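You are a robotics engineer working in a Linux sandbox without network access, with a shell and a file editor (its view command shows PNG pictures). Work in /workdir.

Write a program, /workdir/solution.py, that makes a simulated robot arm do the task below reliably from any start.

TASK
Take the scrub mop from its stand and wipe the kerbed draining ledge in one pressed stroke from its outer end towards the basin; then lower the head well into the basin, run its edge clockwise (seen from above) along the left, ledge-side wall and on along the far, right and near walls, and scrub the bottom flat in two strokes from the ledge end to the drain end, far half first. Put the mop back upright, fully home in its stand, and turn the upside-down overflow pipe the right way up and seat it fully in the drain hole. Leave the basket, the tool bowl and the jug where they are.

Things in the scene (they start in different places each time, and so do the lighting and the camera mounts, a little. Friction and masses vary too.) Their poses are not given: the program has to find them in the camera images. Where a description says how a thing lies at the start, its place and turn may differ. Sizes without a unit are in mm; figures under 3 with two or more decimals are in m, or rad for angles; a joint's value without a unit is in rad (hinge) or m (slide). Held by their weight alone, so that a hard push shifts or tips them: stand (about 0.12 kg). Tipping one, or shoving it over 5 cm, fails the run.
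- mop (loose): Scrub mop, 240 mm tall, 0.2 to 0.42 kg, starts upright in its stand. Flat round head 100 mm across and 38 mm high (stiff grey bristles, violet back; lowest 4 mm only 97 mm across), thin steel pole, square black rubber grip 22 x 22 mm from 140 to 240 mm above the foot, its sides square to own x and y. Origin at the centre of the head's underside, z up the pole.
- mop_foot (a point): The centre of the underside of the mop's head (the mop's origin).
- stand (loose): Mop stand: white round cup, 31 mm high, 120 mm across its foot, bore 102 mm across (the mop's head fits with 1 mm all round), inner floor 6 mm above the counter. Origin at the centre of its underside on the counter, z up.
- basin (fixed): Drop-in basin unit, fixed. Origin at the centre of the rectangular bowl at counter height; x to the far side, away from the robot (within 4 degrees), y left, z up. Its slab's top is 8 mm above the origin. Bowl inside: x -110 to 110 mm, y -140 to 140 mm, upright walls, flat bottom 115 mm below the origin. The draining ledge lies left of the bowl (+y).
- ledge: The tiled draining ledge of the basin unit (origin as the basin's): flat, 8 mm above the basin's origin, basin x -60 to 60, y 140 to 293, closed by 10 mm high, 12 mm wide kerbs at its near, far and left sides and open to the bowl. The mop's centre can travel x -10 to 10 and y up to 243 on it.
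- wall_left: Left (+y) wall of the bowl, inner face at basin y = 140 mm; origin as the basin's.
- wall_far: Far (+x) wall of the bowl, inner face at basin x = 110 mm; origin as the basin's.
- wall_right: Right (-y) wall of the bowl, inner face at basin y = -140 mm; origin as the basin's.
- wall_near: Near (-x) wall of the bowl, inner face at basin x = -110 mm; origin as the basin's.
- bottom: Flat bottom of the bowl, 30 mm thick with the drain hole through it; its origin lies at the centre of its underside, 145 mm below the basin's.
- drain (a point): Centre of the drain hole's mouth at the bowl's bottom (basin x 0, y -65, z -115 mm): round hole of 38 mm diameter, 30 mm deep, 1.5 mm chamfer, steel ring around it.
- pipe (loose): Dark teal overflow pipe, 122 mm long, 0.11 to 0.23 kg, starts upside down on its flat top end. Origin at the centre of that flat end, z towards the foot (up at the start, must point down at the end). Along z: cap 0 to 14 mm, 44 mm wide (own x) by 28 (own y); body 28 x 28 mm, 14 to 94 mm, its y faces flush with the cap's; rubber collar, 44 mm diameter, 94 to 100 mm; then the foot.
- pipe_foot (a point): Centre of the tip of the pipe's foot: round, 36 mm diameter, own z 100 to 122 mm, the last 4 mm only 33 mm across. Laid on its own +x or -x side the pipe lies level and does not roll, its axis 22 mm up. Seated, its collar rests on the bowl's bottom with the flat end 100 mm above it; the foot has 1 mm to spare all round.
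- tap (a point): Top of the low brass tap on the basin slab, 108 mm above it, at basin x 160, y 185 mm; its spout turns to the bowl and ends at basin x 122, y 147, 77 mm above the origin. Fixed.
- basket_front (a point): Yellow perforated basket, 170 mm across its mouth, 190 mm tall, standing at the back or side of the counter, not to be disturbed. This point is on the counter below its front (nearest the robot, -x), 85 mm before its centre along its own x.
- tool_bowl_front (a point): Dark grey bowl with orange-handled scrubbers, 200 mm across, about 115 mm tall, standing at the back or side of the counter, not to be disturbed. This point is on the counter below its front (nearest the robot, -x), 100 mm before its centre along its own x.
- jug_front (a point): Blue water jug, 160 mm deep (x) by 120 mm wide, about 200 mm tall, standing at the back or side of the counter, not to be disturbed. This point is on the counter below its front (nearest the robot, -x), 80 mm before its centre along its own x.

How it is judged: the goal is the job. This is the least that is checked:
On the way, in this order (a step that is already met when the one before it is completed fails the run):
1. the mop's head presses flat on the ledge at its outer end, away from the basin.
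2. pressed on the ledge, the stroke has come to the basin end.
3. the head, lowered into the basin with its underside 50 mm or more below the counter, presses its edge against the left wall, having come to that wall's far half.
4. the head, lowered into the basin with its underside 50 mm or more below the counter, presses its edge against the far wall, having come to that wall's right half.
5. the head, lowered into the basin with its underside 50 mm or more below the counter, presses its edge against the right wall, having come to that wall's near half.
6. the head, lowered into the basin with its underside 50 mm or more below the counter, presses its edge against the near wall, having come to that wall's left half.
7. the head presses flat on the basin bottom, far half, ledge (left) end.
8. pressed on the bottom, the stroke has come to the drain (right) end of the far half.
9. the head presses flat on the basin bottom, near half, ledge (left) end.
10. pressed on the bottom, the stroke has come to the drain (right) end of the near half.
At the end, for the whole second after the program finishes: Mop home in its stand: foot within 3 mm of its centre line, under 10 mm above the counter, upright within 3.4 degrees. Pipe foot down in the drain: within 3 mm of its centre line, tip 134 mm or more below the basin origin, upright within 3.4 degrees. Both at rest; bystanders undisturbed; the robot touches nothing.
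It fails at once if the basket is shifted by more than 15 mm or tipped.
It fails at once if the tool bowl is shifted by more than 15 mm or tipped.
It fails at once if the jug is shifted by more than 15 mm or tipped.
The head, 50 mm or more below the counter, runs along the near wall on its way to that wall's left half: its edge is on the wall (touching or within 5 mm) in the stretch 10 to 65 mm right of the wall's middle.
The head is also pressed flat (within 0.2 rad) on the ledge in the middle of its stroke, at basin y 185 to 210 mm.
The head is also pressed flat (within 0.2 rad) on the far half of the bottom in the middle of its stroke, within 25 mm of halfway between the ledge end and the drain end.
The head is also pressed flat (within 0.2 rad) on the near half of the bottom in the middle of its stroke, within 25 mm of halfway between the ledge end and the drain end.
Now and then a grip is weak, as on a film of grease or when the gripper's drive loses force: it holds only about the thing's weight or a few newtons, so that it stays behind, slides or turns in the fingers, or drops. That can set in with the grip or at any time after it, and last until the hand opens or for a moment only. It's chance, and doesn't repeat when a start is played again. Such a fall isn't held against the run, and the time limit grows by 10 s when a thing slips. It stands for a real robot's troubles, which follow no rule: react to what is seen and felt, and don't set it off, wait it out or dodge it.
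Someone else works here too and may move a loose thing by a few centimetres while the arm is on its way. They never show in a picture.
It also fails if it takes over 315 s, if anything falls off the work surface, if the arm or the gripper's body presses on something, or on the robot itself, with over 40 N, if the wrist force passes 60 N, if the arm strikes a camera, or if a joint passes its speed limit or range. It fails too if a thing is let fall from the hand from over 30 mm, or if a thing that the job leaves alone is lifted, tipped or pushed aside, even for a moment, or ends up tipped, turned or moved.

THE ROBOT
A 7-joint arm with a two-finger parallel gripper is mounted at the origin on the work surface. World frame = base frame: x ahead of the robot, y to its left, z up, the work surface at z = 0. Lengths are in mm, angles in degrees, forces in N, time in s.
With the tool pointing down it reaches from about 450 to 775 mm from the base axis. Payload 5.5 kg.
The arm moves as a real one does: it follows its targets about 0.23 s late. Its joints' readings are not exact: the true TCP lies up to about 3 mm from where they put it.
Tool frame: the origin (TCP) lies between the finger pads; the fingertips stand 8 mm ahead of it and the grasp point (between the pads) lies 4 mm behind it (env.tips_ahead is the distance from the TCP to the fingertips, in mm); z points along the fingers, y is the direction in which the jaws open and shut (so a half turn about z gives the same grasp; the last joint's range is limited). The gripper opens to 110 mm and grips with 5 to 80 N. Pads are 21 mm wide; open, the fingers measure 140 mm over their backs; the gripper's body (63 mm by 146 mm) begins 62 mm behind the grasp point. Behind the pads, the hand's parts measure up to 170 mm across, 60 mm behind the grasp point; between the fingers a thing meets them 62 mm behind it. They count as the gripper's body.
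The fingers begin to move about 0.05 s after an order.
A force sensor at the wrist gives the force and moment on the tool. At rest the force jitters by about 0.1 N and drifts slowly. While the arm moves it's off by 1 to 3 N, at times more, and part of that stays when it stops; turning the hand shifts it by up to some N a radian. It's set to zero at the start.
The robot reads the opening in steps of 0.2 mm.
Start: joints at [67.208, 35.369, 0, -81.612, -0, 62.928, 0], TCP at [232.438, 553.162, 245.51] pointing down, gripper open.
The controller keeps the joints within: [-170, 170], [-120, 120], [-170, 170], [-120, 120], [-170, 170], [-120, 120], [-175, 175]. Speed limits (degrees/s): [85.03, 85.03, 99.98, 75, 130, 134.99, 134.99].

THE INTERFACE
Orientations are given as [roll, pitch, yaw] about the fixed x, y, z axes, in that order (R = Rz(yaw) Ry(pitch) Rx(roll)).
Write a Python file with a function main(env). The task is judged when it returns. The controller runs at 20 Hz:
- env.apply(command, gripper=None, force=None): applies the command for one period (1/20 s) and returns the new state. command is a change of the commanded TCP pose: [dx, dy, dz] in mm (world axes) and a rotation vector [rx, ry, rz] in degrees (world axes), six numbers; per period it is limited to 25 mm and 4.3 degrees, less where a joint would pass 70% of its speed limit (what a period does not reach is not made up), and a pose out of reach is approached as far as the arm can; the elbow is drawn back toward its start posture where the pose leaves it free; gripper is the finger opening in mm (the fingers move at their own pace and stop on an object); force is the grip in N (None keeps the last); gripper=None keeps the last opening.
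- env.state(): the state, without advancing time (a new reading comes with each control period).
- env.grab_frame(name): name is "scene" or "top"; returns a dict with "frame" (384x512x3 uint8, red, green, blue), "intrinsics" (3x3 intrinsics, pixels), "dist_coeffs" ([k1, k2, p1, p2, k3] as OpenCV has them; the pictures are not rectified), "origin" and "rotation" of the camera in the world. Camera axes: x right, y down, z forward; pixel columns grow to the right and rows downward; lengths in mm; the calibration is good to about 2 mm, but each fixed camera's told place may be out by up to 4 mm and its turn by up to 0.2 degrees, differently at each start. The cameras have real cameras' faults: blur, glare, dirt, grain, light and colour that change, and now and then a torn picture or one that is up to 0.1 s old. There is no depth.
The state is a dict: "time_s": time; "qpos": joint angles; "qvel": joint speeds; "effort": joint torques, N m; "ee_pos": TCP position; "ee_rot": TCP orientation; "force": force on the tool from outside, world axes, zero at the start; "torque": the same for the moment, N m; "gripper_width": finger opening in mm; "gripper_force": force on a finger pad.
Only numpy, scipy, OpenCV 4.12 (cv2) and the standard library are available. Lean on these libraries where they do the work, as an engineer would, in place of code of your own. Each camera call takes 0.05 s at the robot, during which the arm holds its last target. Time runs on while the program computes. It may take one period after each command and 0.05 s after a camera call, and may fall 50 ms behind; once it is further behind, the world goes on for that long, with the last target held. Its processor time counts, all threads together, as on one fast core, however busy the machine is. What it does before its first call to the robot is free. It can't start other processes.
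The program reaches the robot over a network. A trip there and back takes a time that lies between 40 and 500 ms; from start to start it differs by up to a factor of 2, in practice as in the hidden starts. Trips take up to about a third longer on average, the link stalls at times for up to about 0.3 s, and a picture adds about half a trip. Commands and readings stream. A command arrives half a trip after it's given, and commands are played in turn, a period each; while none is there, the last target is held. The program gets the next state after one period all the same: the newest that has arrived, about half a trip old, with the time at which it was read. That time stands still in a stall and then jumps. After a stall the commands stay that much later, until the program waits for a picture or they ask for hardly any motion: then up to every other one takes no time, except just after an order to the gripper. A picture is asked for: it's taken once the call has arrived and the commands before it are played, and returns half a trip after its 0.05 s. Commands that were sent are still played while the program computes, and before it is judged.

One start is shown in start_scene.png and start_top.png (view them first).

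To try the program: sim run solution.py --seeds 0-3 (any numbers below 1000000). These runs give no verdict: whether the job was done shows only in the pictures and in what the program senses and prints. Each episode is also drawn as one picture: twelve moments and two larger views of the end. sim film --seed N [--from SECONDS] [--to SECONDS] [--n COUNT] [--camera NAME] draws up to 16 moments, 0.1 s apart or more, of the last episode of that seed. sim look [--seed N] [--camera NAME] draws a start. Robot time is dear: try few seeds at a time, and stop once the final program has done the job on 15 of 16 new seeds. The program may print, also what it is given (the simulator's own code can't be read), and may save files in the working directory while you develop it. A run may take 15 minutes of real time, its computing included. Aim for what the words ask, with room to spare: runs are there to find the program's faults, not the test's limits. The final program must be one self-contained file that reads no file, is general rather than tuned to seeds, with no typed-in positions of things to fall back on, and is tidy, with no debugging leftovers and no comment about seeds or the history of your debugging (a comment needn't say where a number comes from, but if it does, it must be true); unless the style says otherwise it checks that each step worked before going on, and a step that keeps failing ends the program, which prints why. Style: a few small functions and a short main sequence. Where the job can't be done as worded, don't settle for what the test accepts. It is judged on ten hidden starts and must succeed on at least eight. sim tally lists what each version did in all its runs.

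View /workdir/start_scene.png

View /workdir/start_top.png

```bash
cd /workdir; ls -la; sim --help; sim run --help; sim look --help; sim film --help; nproc; python3 -V; python3 -c "import matplotlib"
```

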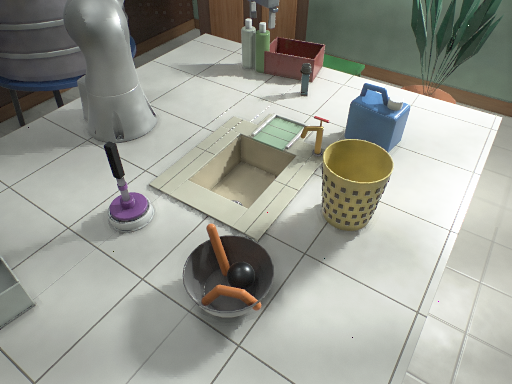

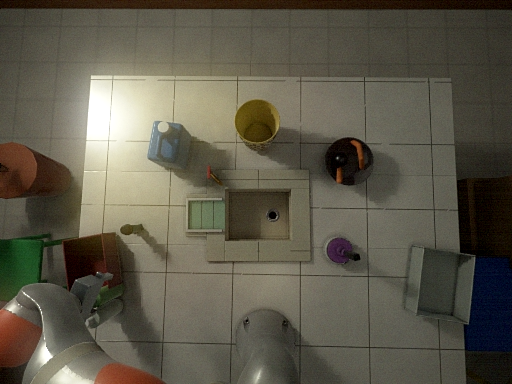

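```text
total 588
drwxr-xr-x  3 agent agent   4096 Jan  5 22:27 .
drwxr-xr-x 23 root  root    4096 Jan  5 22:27 ..
drwxr-xr-x  2 agent agent   4096 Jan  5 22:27 pics
-rw-r--r--  1 agent agent 275970 Jan  1  1970 start_scene.png
-rw-r--r--  1 agent agent 311136 Jan  1  1970 start_top.png
usage: sim [-h] {run,look,film,tally} ...

positional arguments:
  {run,look,film,tally}

options:
  -h, --help            show this help message and exit
usage: sim run [-h] [--seeds SEEDS] [--film] program

positional arguments:
  program

options:
  -h, --help     show this help message and exit
  --seeds SEEDS
  --film
usage: sim look [-h] [--seed SEED] [--camera CAMERA]

options:
  -h, --help       show this help message and exit
  --seed SEED
  --camera CAMERA
usage: sim film [-h] [--seed SEED] [--from START] [--to STOP] [--n N]
                [--camera CAMERA]

options:
  -h, --help       show this help message and exit
  --seed SEED
  --from START
  --to STOP
  --n N
  --camera CAMERA
4
Python 3.13.15
Traceback (most recent call last):
  File "<string>", line 1, in <module>
    import matplotlib
ModuleNotFoundError: No module named 'matplotlib'
```

```bash
cd /workdir; mkdir -p d; cat > grab.py <<'E'
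import numpy as np, pickle, time, os
def main(env):
    s=env.state(); print(s, env.tips_ahead, [a for a in dir(env) if not a.startswith('_')])
    fr={n:[env.grab_frame(n) for i in range(5)] for n in ('scene','top')}
    print(env.state()['time_s'])
    for n in fr: print({k:v for k,v in fr[n][0].items() if k!='frame'})
    pickle.dump(fr,open('d/f_%d.pkl'%(abs(fr['top'][0]['origin'][0])*1000),'wb'))
E
time sim run grab.py --seeds 0-1; ls d pics; sim tally
```

```text
seed 0: ran (2.49 s)
  peaks (forces smoothed over 0.04 s; joint_speed as a share of its limit): {'wrist_N': 0.03, 'joint_speed': 0.0}
  printed:
    {'time_s': 0.0, 'qpos': array([ 6.72065904e+01,  3.53679350e+01,  2.59730448e-03, -8.16115671e+01,
           -7.21924174e-06,  6.29244185e+01,  2.55559655e-03]), 'qvel': array([-0.21927244, -0.08226623, -0.18354229,  0.0150906 ,  0.1171685 ,
            0.36633148,  0.03820096]), 'effort': array([-1.31978242e-02, -6.00105308e+01, -5.22693512e-01,  2.47039994e+01,
           -6.50486696e-01,  5.56800478e-03,  1.26112698e-02]), 'ee_pos': array([232.43648539, 553.18756409, 245.52148459]), 'ee_rot': array([ 1.79998499e+02,  9.60793682e-02, -1.12793846e+02]), 'force': array([0., 0., 0.]), 'torque': array([-0.00146493, -0.00094757, -0.00220349]), 'gripper_force': 0.0, 'gripper_width': 110.432} 8.0 ['Unreachable', 'apply', 'grab_frame', 'state', 'tips_ahead']
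    1.1667
    {'intrinsics': array([[391.672,   0.   , 253.028],
           [  0.   , 391.672, 173.652],
           [  0.   ,   0.   ,   1.   ]]), 'dist_coeffs': array([0., 0., 0., 0., 0.]), 'origin': array([1031.69865578, -686.86776765,  829.63006335]), 'rotation': array([-1.33722098e+02, -5.26836458e-02,  3.27222235e+01])}
    {'intrinsics': array([[279.47733333,   0.        , 258.604     ],
           [  0.        , 279.47733333, 194.68933333],
           [  0.        ,   0.        ,   1.        ]]), 'dist_coeffs': array([0., 0., 0., 0., 0.]), 'origin': array([ 476.57660321,   16.85843631, 1159.31496912]), 'rotation': array([-1.74584833e+02, -1.25830279e-01, -9.03394641e+01])}
seed 1: ran (2.99 s)
  peaks (forces smoothed over 0.04 s; joint_speed as a share of its limit): {'wrist_N': 0.03, 'joint_speed': 0.0}
  printed:
    {'time_s': 0.0, 'qpos': array([ 6.72082331e+01,  3.53694404e+01,  3.06428617e-04, -8.16132023e+01,
            4.56820231e-04,  6.29287635e+01, -6.91298343e-04]), 'qvel': array([-0.18675361,  0.00031997,  0.24072908,  0.20747043,  0.14508289,
            0.19753334,  0.10191128]), 'effort': array([-1.13686917e-02, -5.99969204e+01, -5.16150457e-01,  2.47202011e+01,
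           -6.38362651e-01,  1.07953839e-02,  1.23981663e-02]), 'ee_pos': array([232.42496195, 553.15233536, 245.49549969]), 'ee_rot': array([ 1.79999417e+02,  8.85938465e-02, -1.12791034e+02]), 'force': array([0., 0., 0.]), 'torque': array([ 0.00217442, -0.00497498,  0.0014719 ]), 'gripper_force': 0.0, 'gripper_width': 110.432} 8.0 ['Unreachable', 'apply', 'grab_frame', 'state', 'tips_ahead']
    1.6583
    {'intrinsics': array([[391.672,   0.   , 253.028],
           [  0.   , 391.672, 173.652],
           [  0.   ,   0.   ,   1.   ]]), 'dist_coeffs': array([0., 0., 0., 0., 0.]), 'origin': array([1033.62684635, -708.86572692,  793.17091436]), 'rotation': array([-131.57689692,   -0.38278685,   32.07679428])}
    {'intrinsics': array([[279.47733333,   0.        , 258.604     ],
           [  0.        , 279.47733333, 194.68933333],
           [  0.        ,   0.        ,   1.        ]]), 'dist_coeffs': array([0., 0., 0., 0., 0.]), 'origin': array([ 461.54413367,   26.67601592, 1181.96235679]), 'rotation': array([-1.74047369e+02,  8.67608216e-02, -9.11554809e+01])}
2 run
d:
f_461544.pkl
f_476576.pkl

pics:
version 1, grab.py: 2 runs, on seeds 0-1; peak wrist force 0 N, highest fall 0 mm, largest shift of a thing to be left alone 0 mm
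The program as it stands hasn't run.

real	0m3.345s
user	0m0.022s
sys	0m0.004s
```

```bash
cd /workdir; rm d/*; cat > grab.py <<'E'
import numpy as np, pickle
def main(env):
    fr={n:[env.grab_frame(n) for i in range(5)] for n in ('scene','top')}
    k='d/f_%d.pkl'%(abs(fr['top'][0]['origin'][0])*1000)
    print(k, env.state()['time_s'])
    pickle.dump(fr,open(k,'wb'))
E
sim run grab.py --seeds 0-19 > o.txt; python3 - <<'E'
import re,os
t=open('o.txt').read()
for s,f,tt in re.findall(r'seed (\d+):.*?(d/f_\d+.pkl) (\S+)',t,re.S):
    os.rename(f,f'd/s{s}.pkl'); print(s,tt)
import pickle,cv2,numpy as np
for n in ('scene','top'):
  for b in (0,1):
    ims=[pickle.load(open(f'd/s{s}.pkl','rb'))[n][0]['frame'][:,:,::-1] for s in range(b*9,b*9+9)]
    cv2.imwrite(f'm_{n}{b}.png',np.vstack([np.hstack(ims[i*3:i*3+3]) for i in range(3)]))
E
```

View /workdir/m_scene0.png

View /workdir/m_top0.png

View /workdir/m_scene1.png

View /workdir/m_top1.png

```text
0 1.1667
1 1.6583
2 1.275
3 1.2917
4 1.1583
5 1.4083
6 1.6
7 1.5083
8 1.4167
9 1.4
10 1.7333
11 1.3917
12 1.5167
13 1.1917
14 1.5667
15 1.1583
16 1.475
17 1.625
18 1.3583
19 1.2167
```

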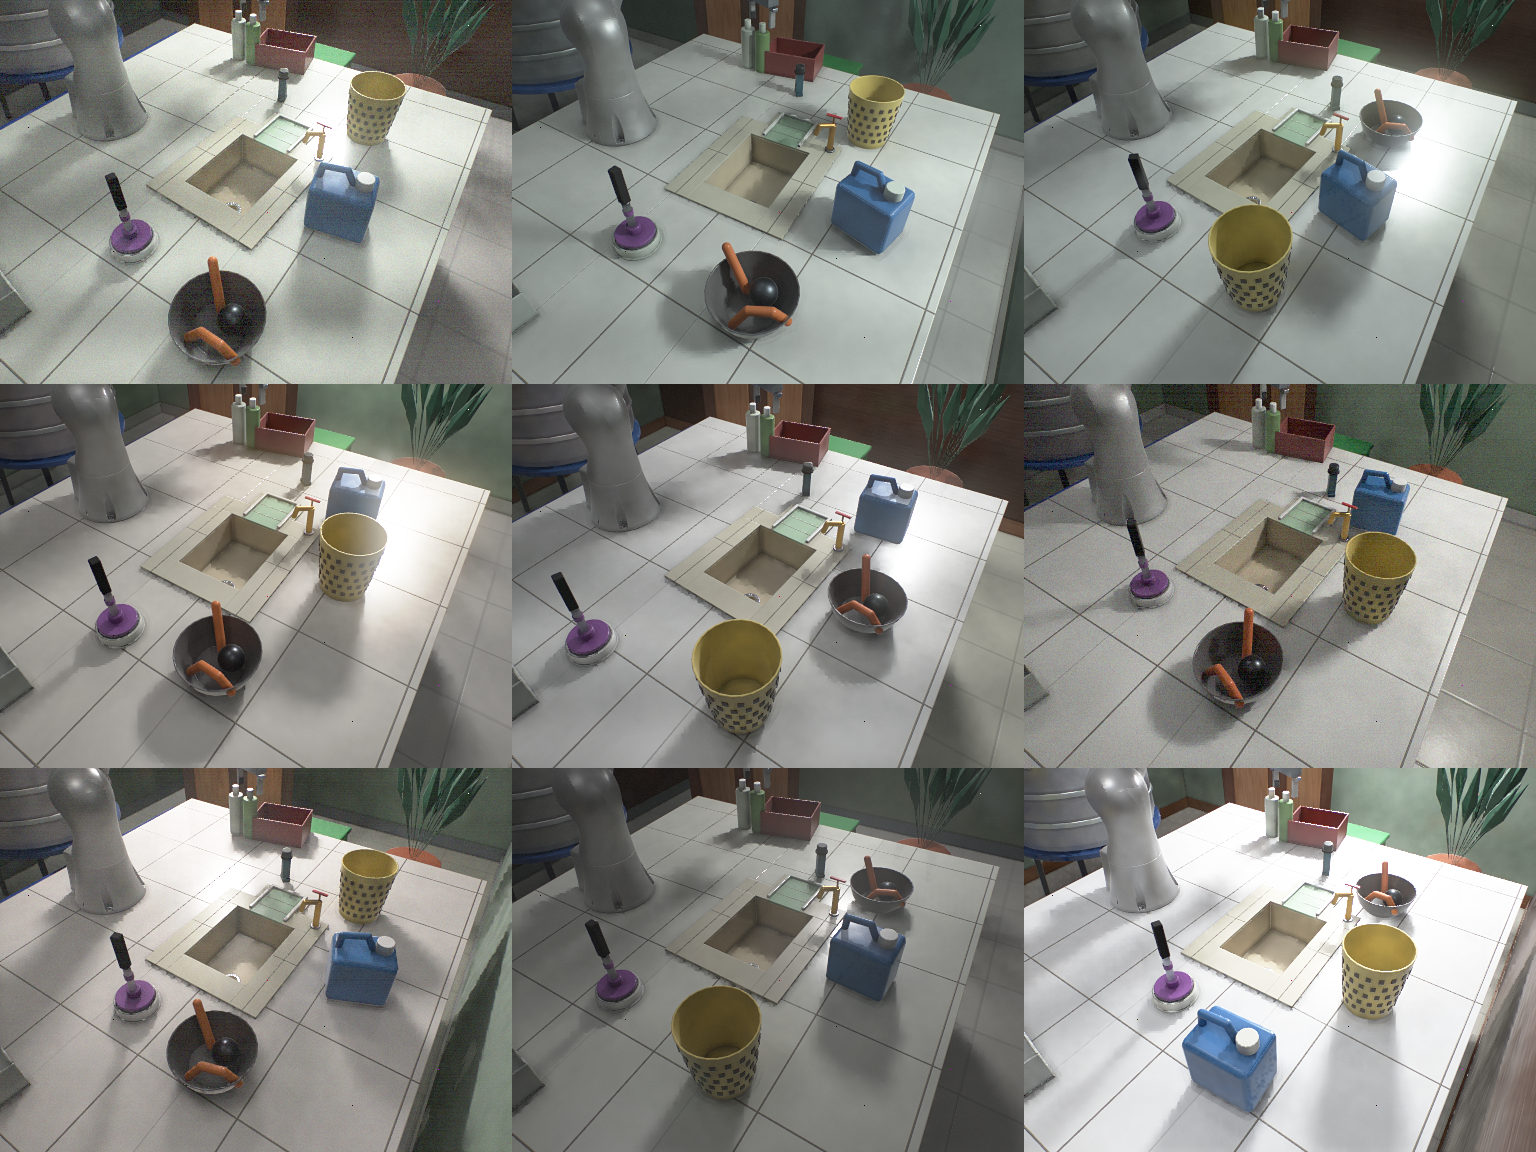

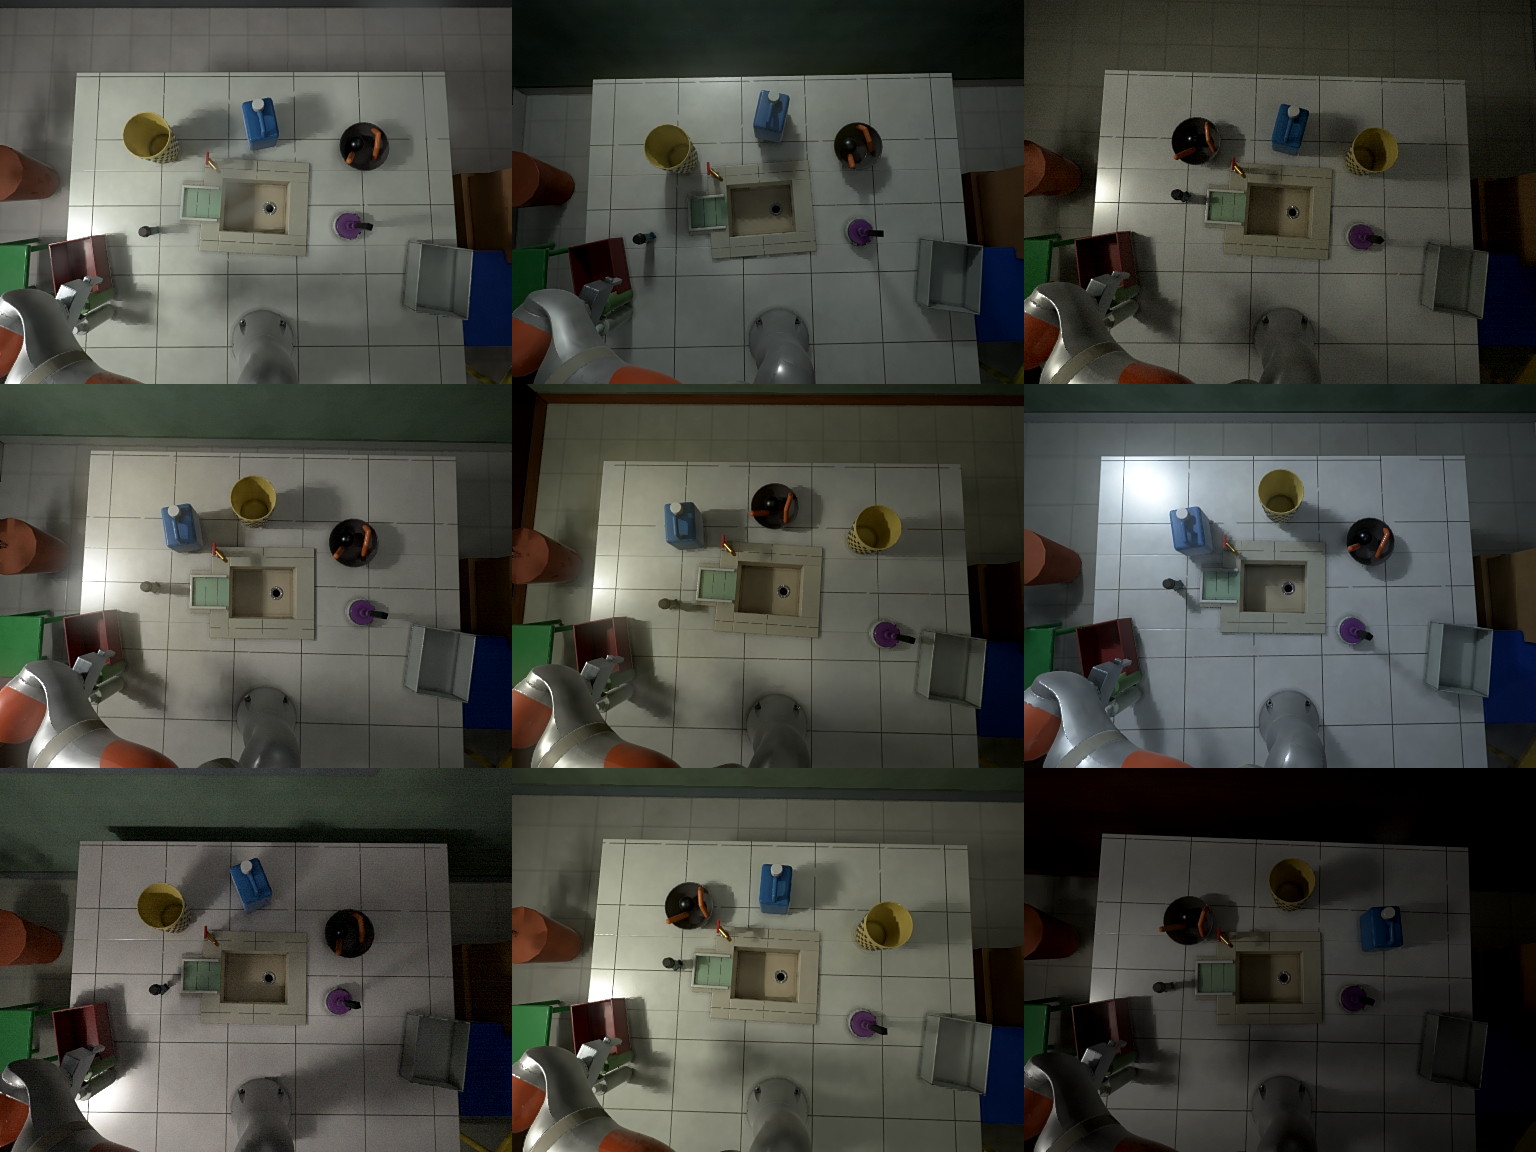

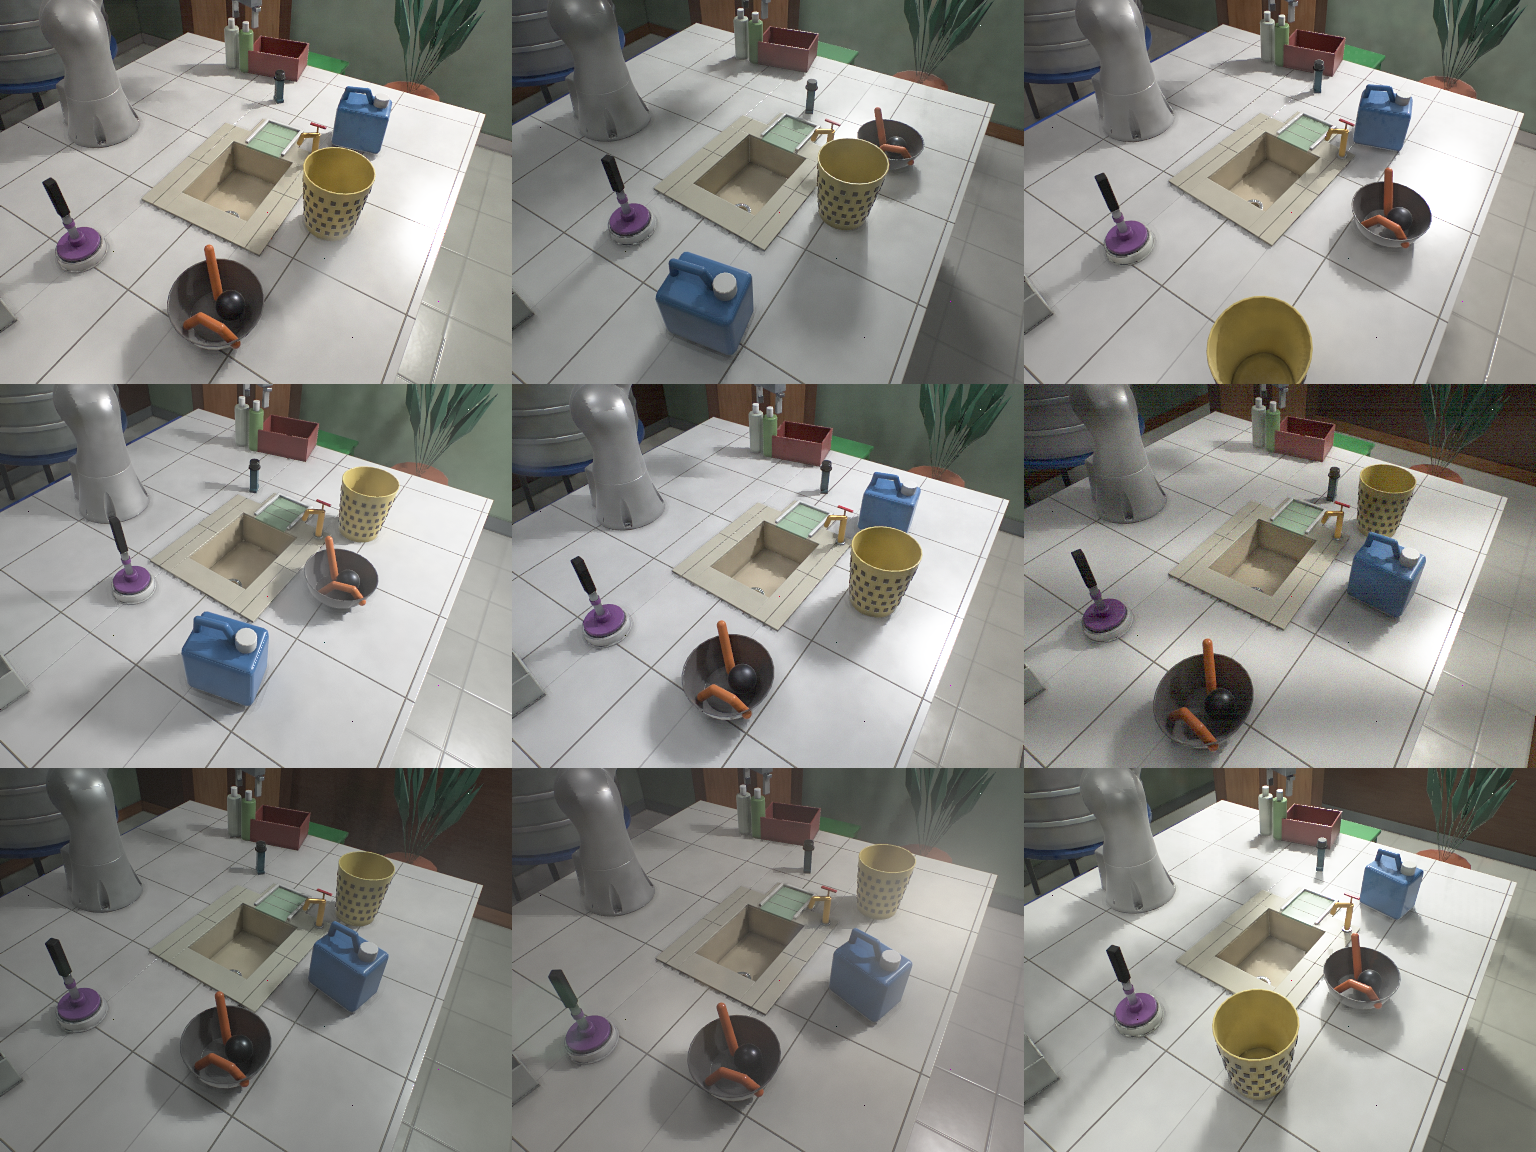

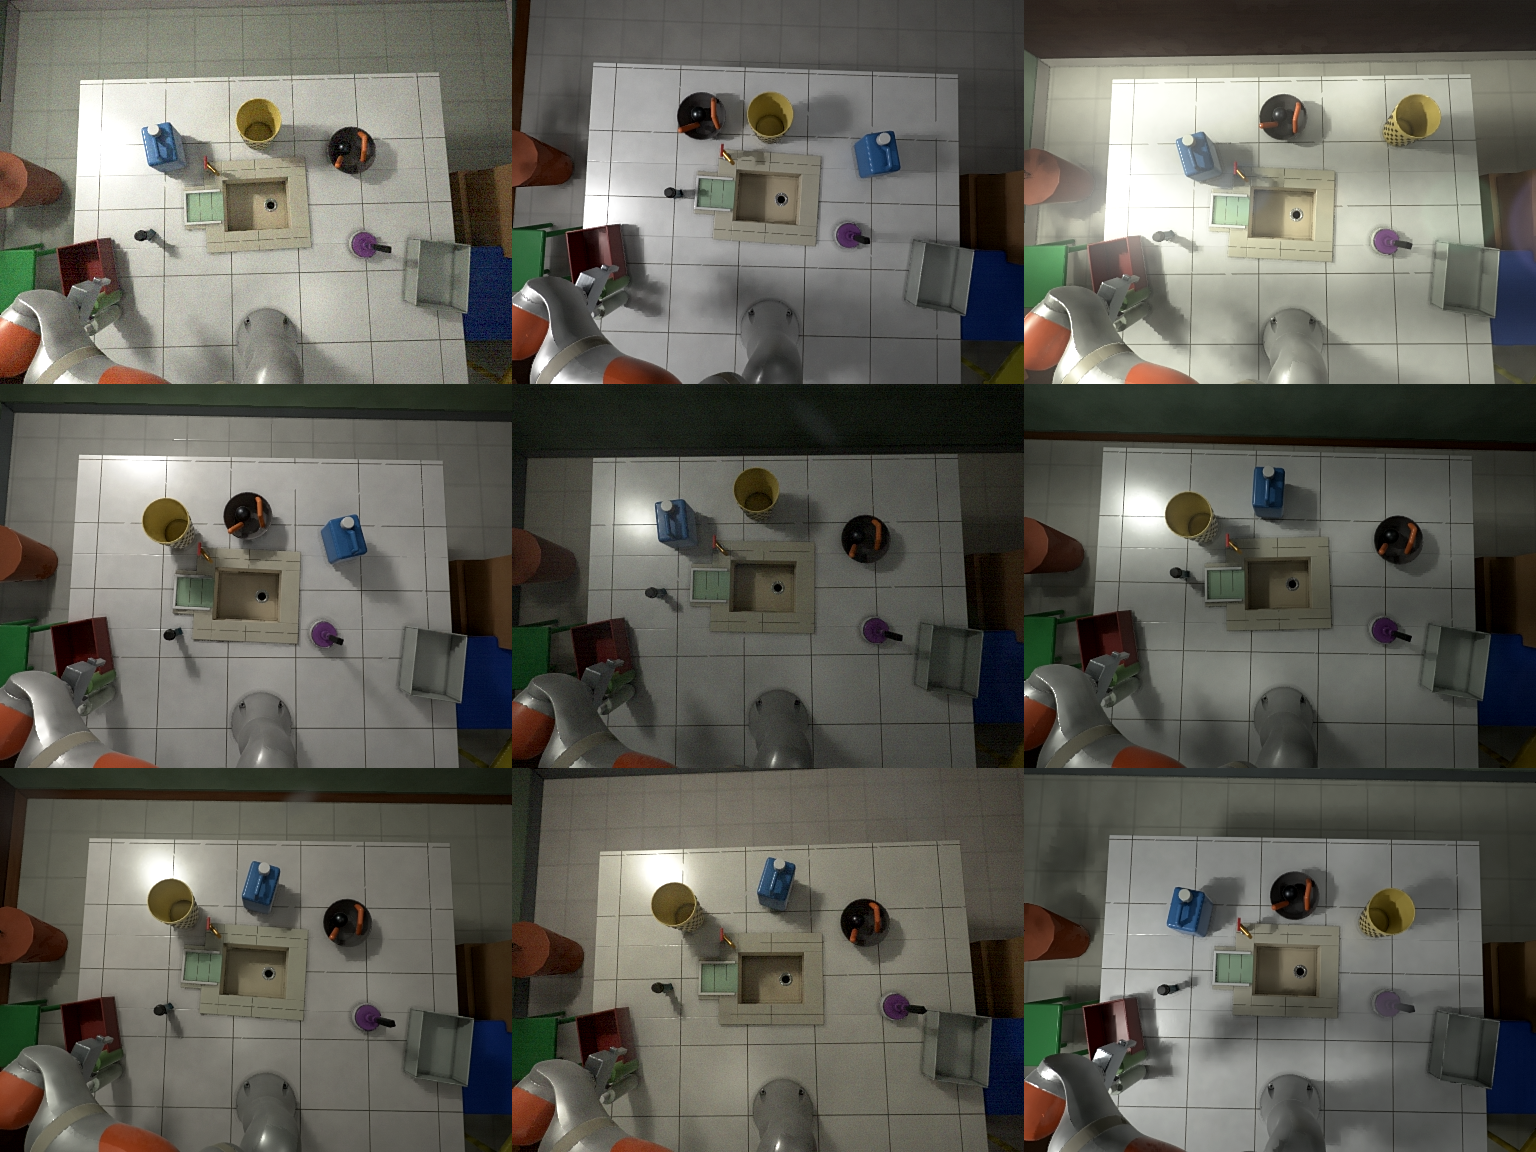

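```bash
cd /workdir; cat > u.py <<'E'
import pickle,cv2,numpy as np
from scipy.spatial.transform import Rotation as Rot
def load(s): return pickle.load(open(f'd/s{s}.pkl','rb'))
def Rm(f): return Rot.from_euler('xyz',f['rotation'],degrees=True).as_matrix()
def proj(f,P):
    c=(np.asarray(P,float)-f['origin'])@Rm(f); c=c@f['intrinsics'].T; return c[...,:2]/c[...,2:]
def back(f,uv,z):
    d=Rm(f)@np.linalg.solve(f['intrinsics'],[*uv,1]); return f['origin']+d*(z-f['origin'][2])/d[2]
def avg(fs): return np.mean([f['frame'] for f in fs],0).astype(np.float32)
def crop(im,uv,r,k,norm=True):
    M=np.array([[k,0,k*(r-uv[0])],[0,k,k*(r-uv[1])]],float)
    c=cv2.warpAffine(im,M,(int(2*r*k),)*2,flags=cv2.INTER_CUBIC)
    if norm: c=255*(np.clip(c,0,None)/np.percentile(c,98))**.7
    return np.clip(c,0,255).astype(np.uint8)[:,:,::-1].copy()
def grid(ims,n):
    ims=list(ims)
    while len(ims)%n: ims.append(ims[0]*0)
    return np.vstack([np.hstack(ims[i:i+n]) for i in range(0,len(ims),n)])
E
python3 - <<'E'
from u import *
pp=[(145,232),(127,239),(153,195),(146,203),(152,220),(144,200),(154,222),(157,196),(135,219),(141,236),(158,192),(134,236)]
mm=[(348,225),(348,232),(337,237),(361,229),(374,250),(328,247),(340,233),(350,255),(330,230),(364,245),(336,235),(362,241)]
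A=[];B=[]
for s in range(12):
    F=load(s); P=back(F['top'][0],pp[s],115); M=back(F['top'][0],mm[s],44); print(P.round(),M.round()); P[2]=60; M[2]=110
    for n in F:
        A.append(crop(avg(F[n]),proj(F[n][0],P),21,6)); B.append(crop(avg(F[n]),proj(F[n][0],M),*( (56,3.5) if n=='scene' else (28,7))))
cv2.imwrite('a.png',grid(A,6));cv2.imwrite('b.png',grid(B[:12],4))
C=[]
for s in (0,4):
    F=load(s)
    for n in F: C.append(crop(avg(F[n]),proj(F[n][0],[500,50,0]),*( (100,3.6) if n=='scene' else (72,5))))
cv2.imwrite('c.png',grid(C,2))
E
```

View /workdir/a.png

View /workdir/b.png

View /workdir/c.png

```text
[439. 435. 115.] [ 459. -340.   44.]
[415. 527. 115.] [ 422. -332.   44.]
[569. 420. 115.] [ 416. -306.   44.]
[517. 472. 115.] [ 434. -377.   44.]
[475. 439. 115.] [ 368. -433.   44.]
[551. 452. 115.] [ 357. -257.   44.]
[473. 405. 115.] [ 436. -317.   44.]
[554. 421. 115.] [ 349. -329.   44.]
[471. 471. 115.] [ 444. -284.   44.]
[435. 470. 115.] [ 372. -399.   44.]
[557. 398. 115.] [ 403. -310.   44.]
[418. 513. 115.] [ 389. -382.   44.]
```

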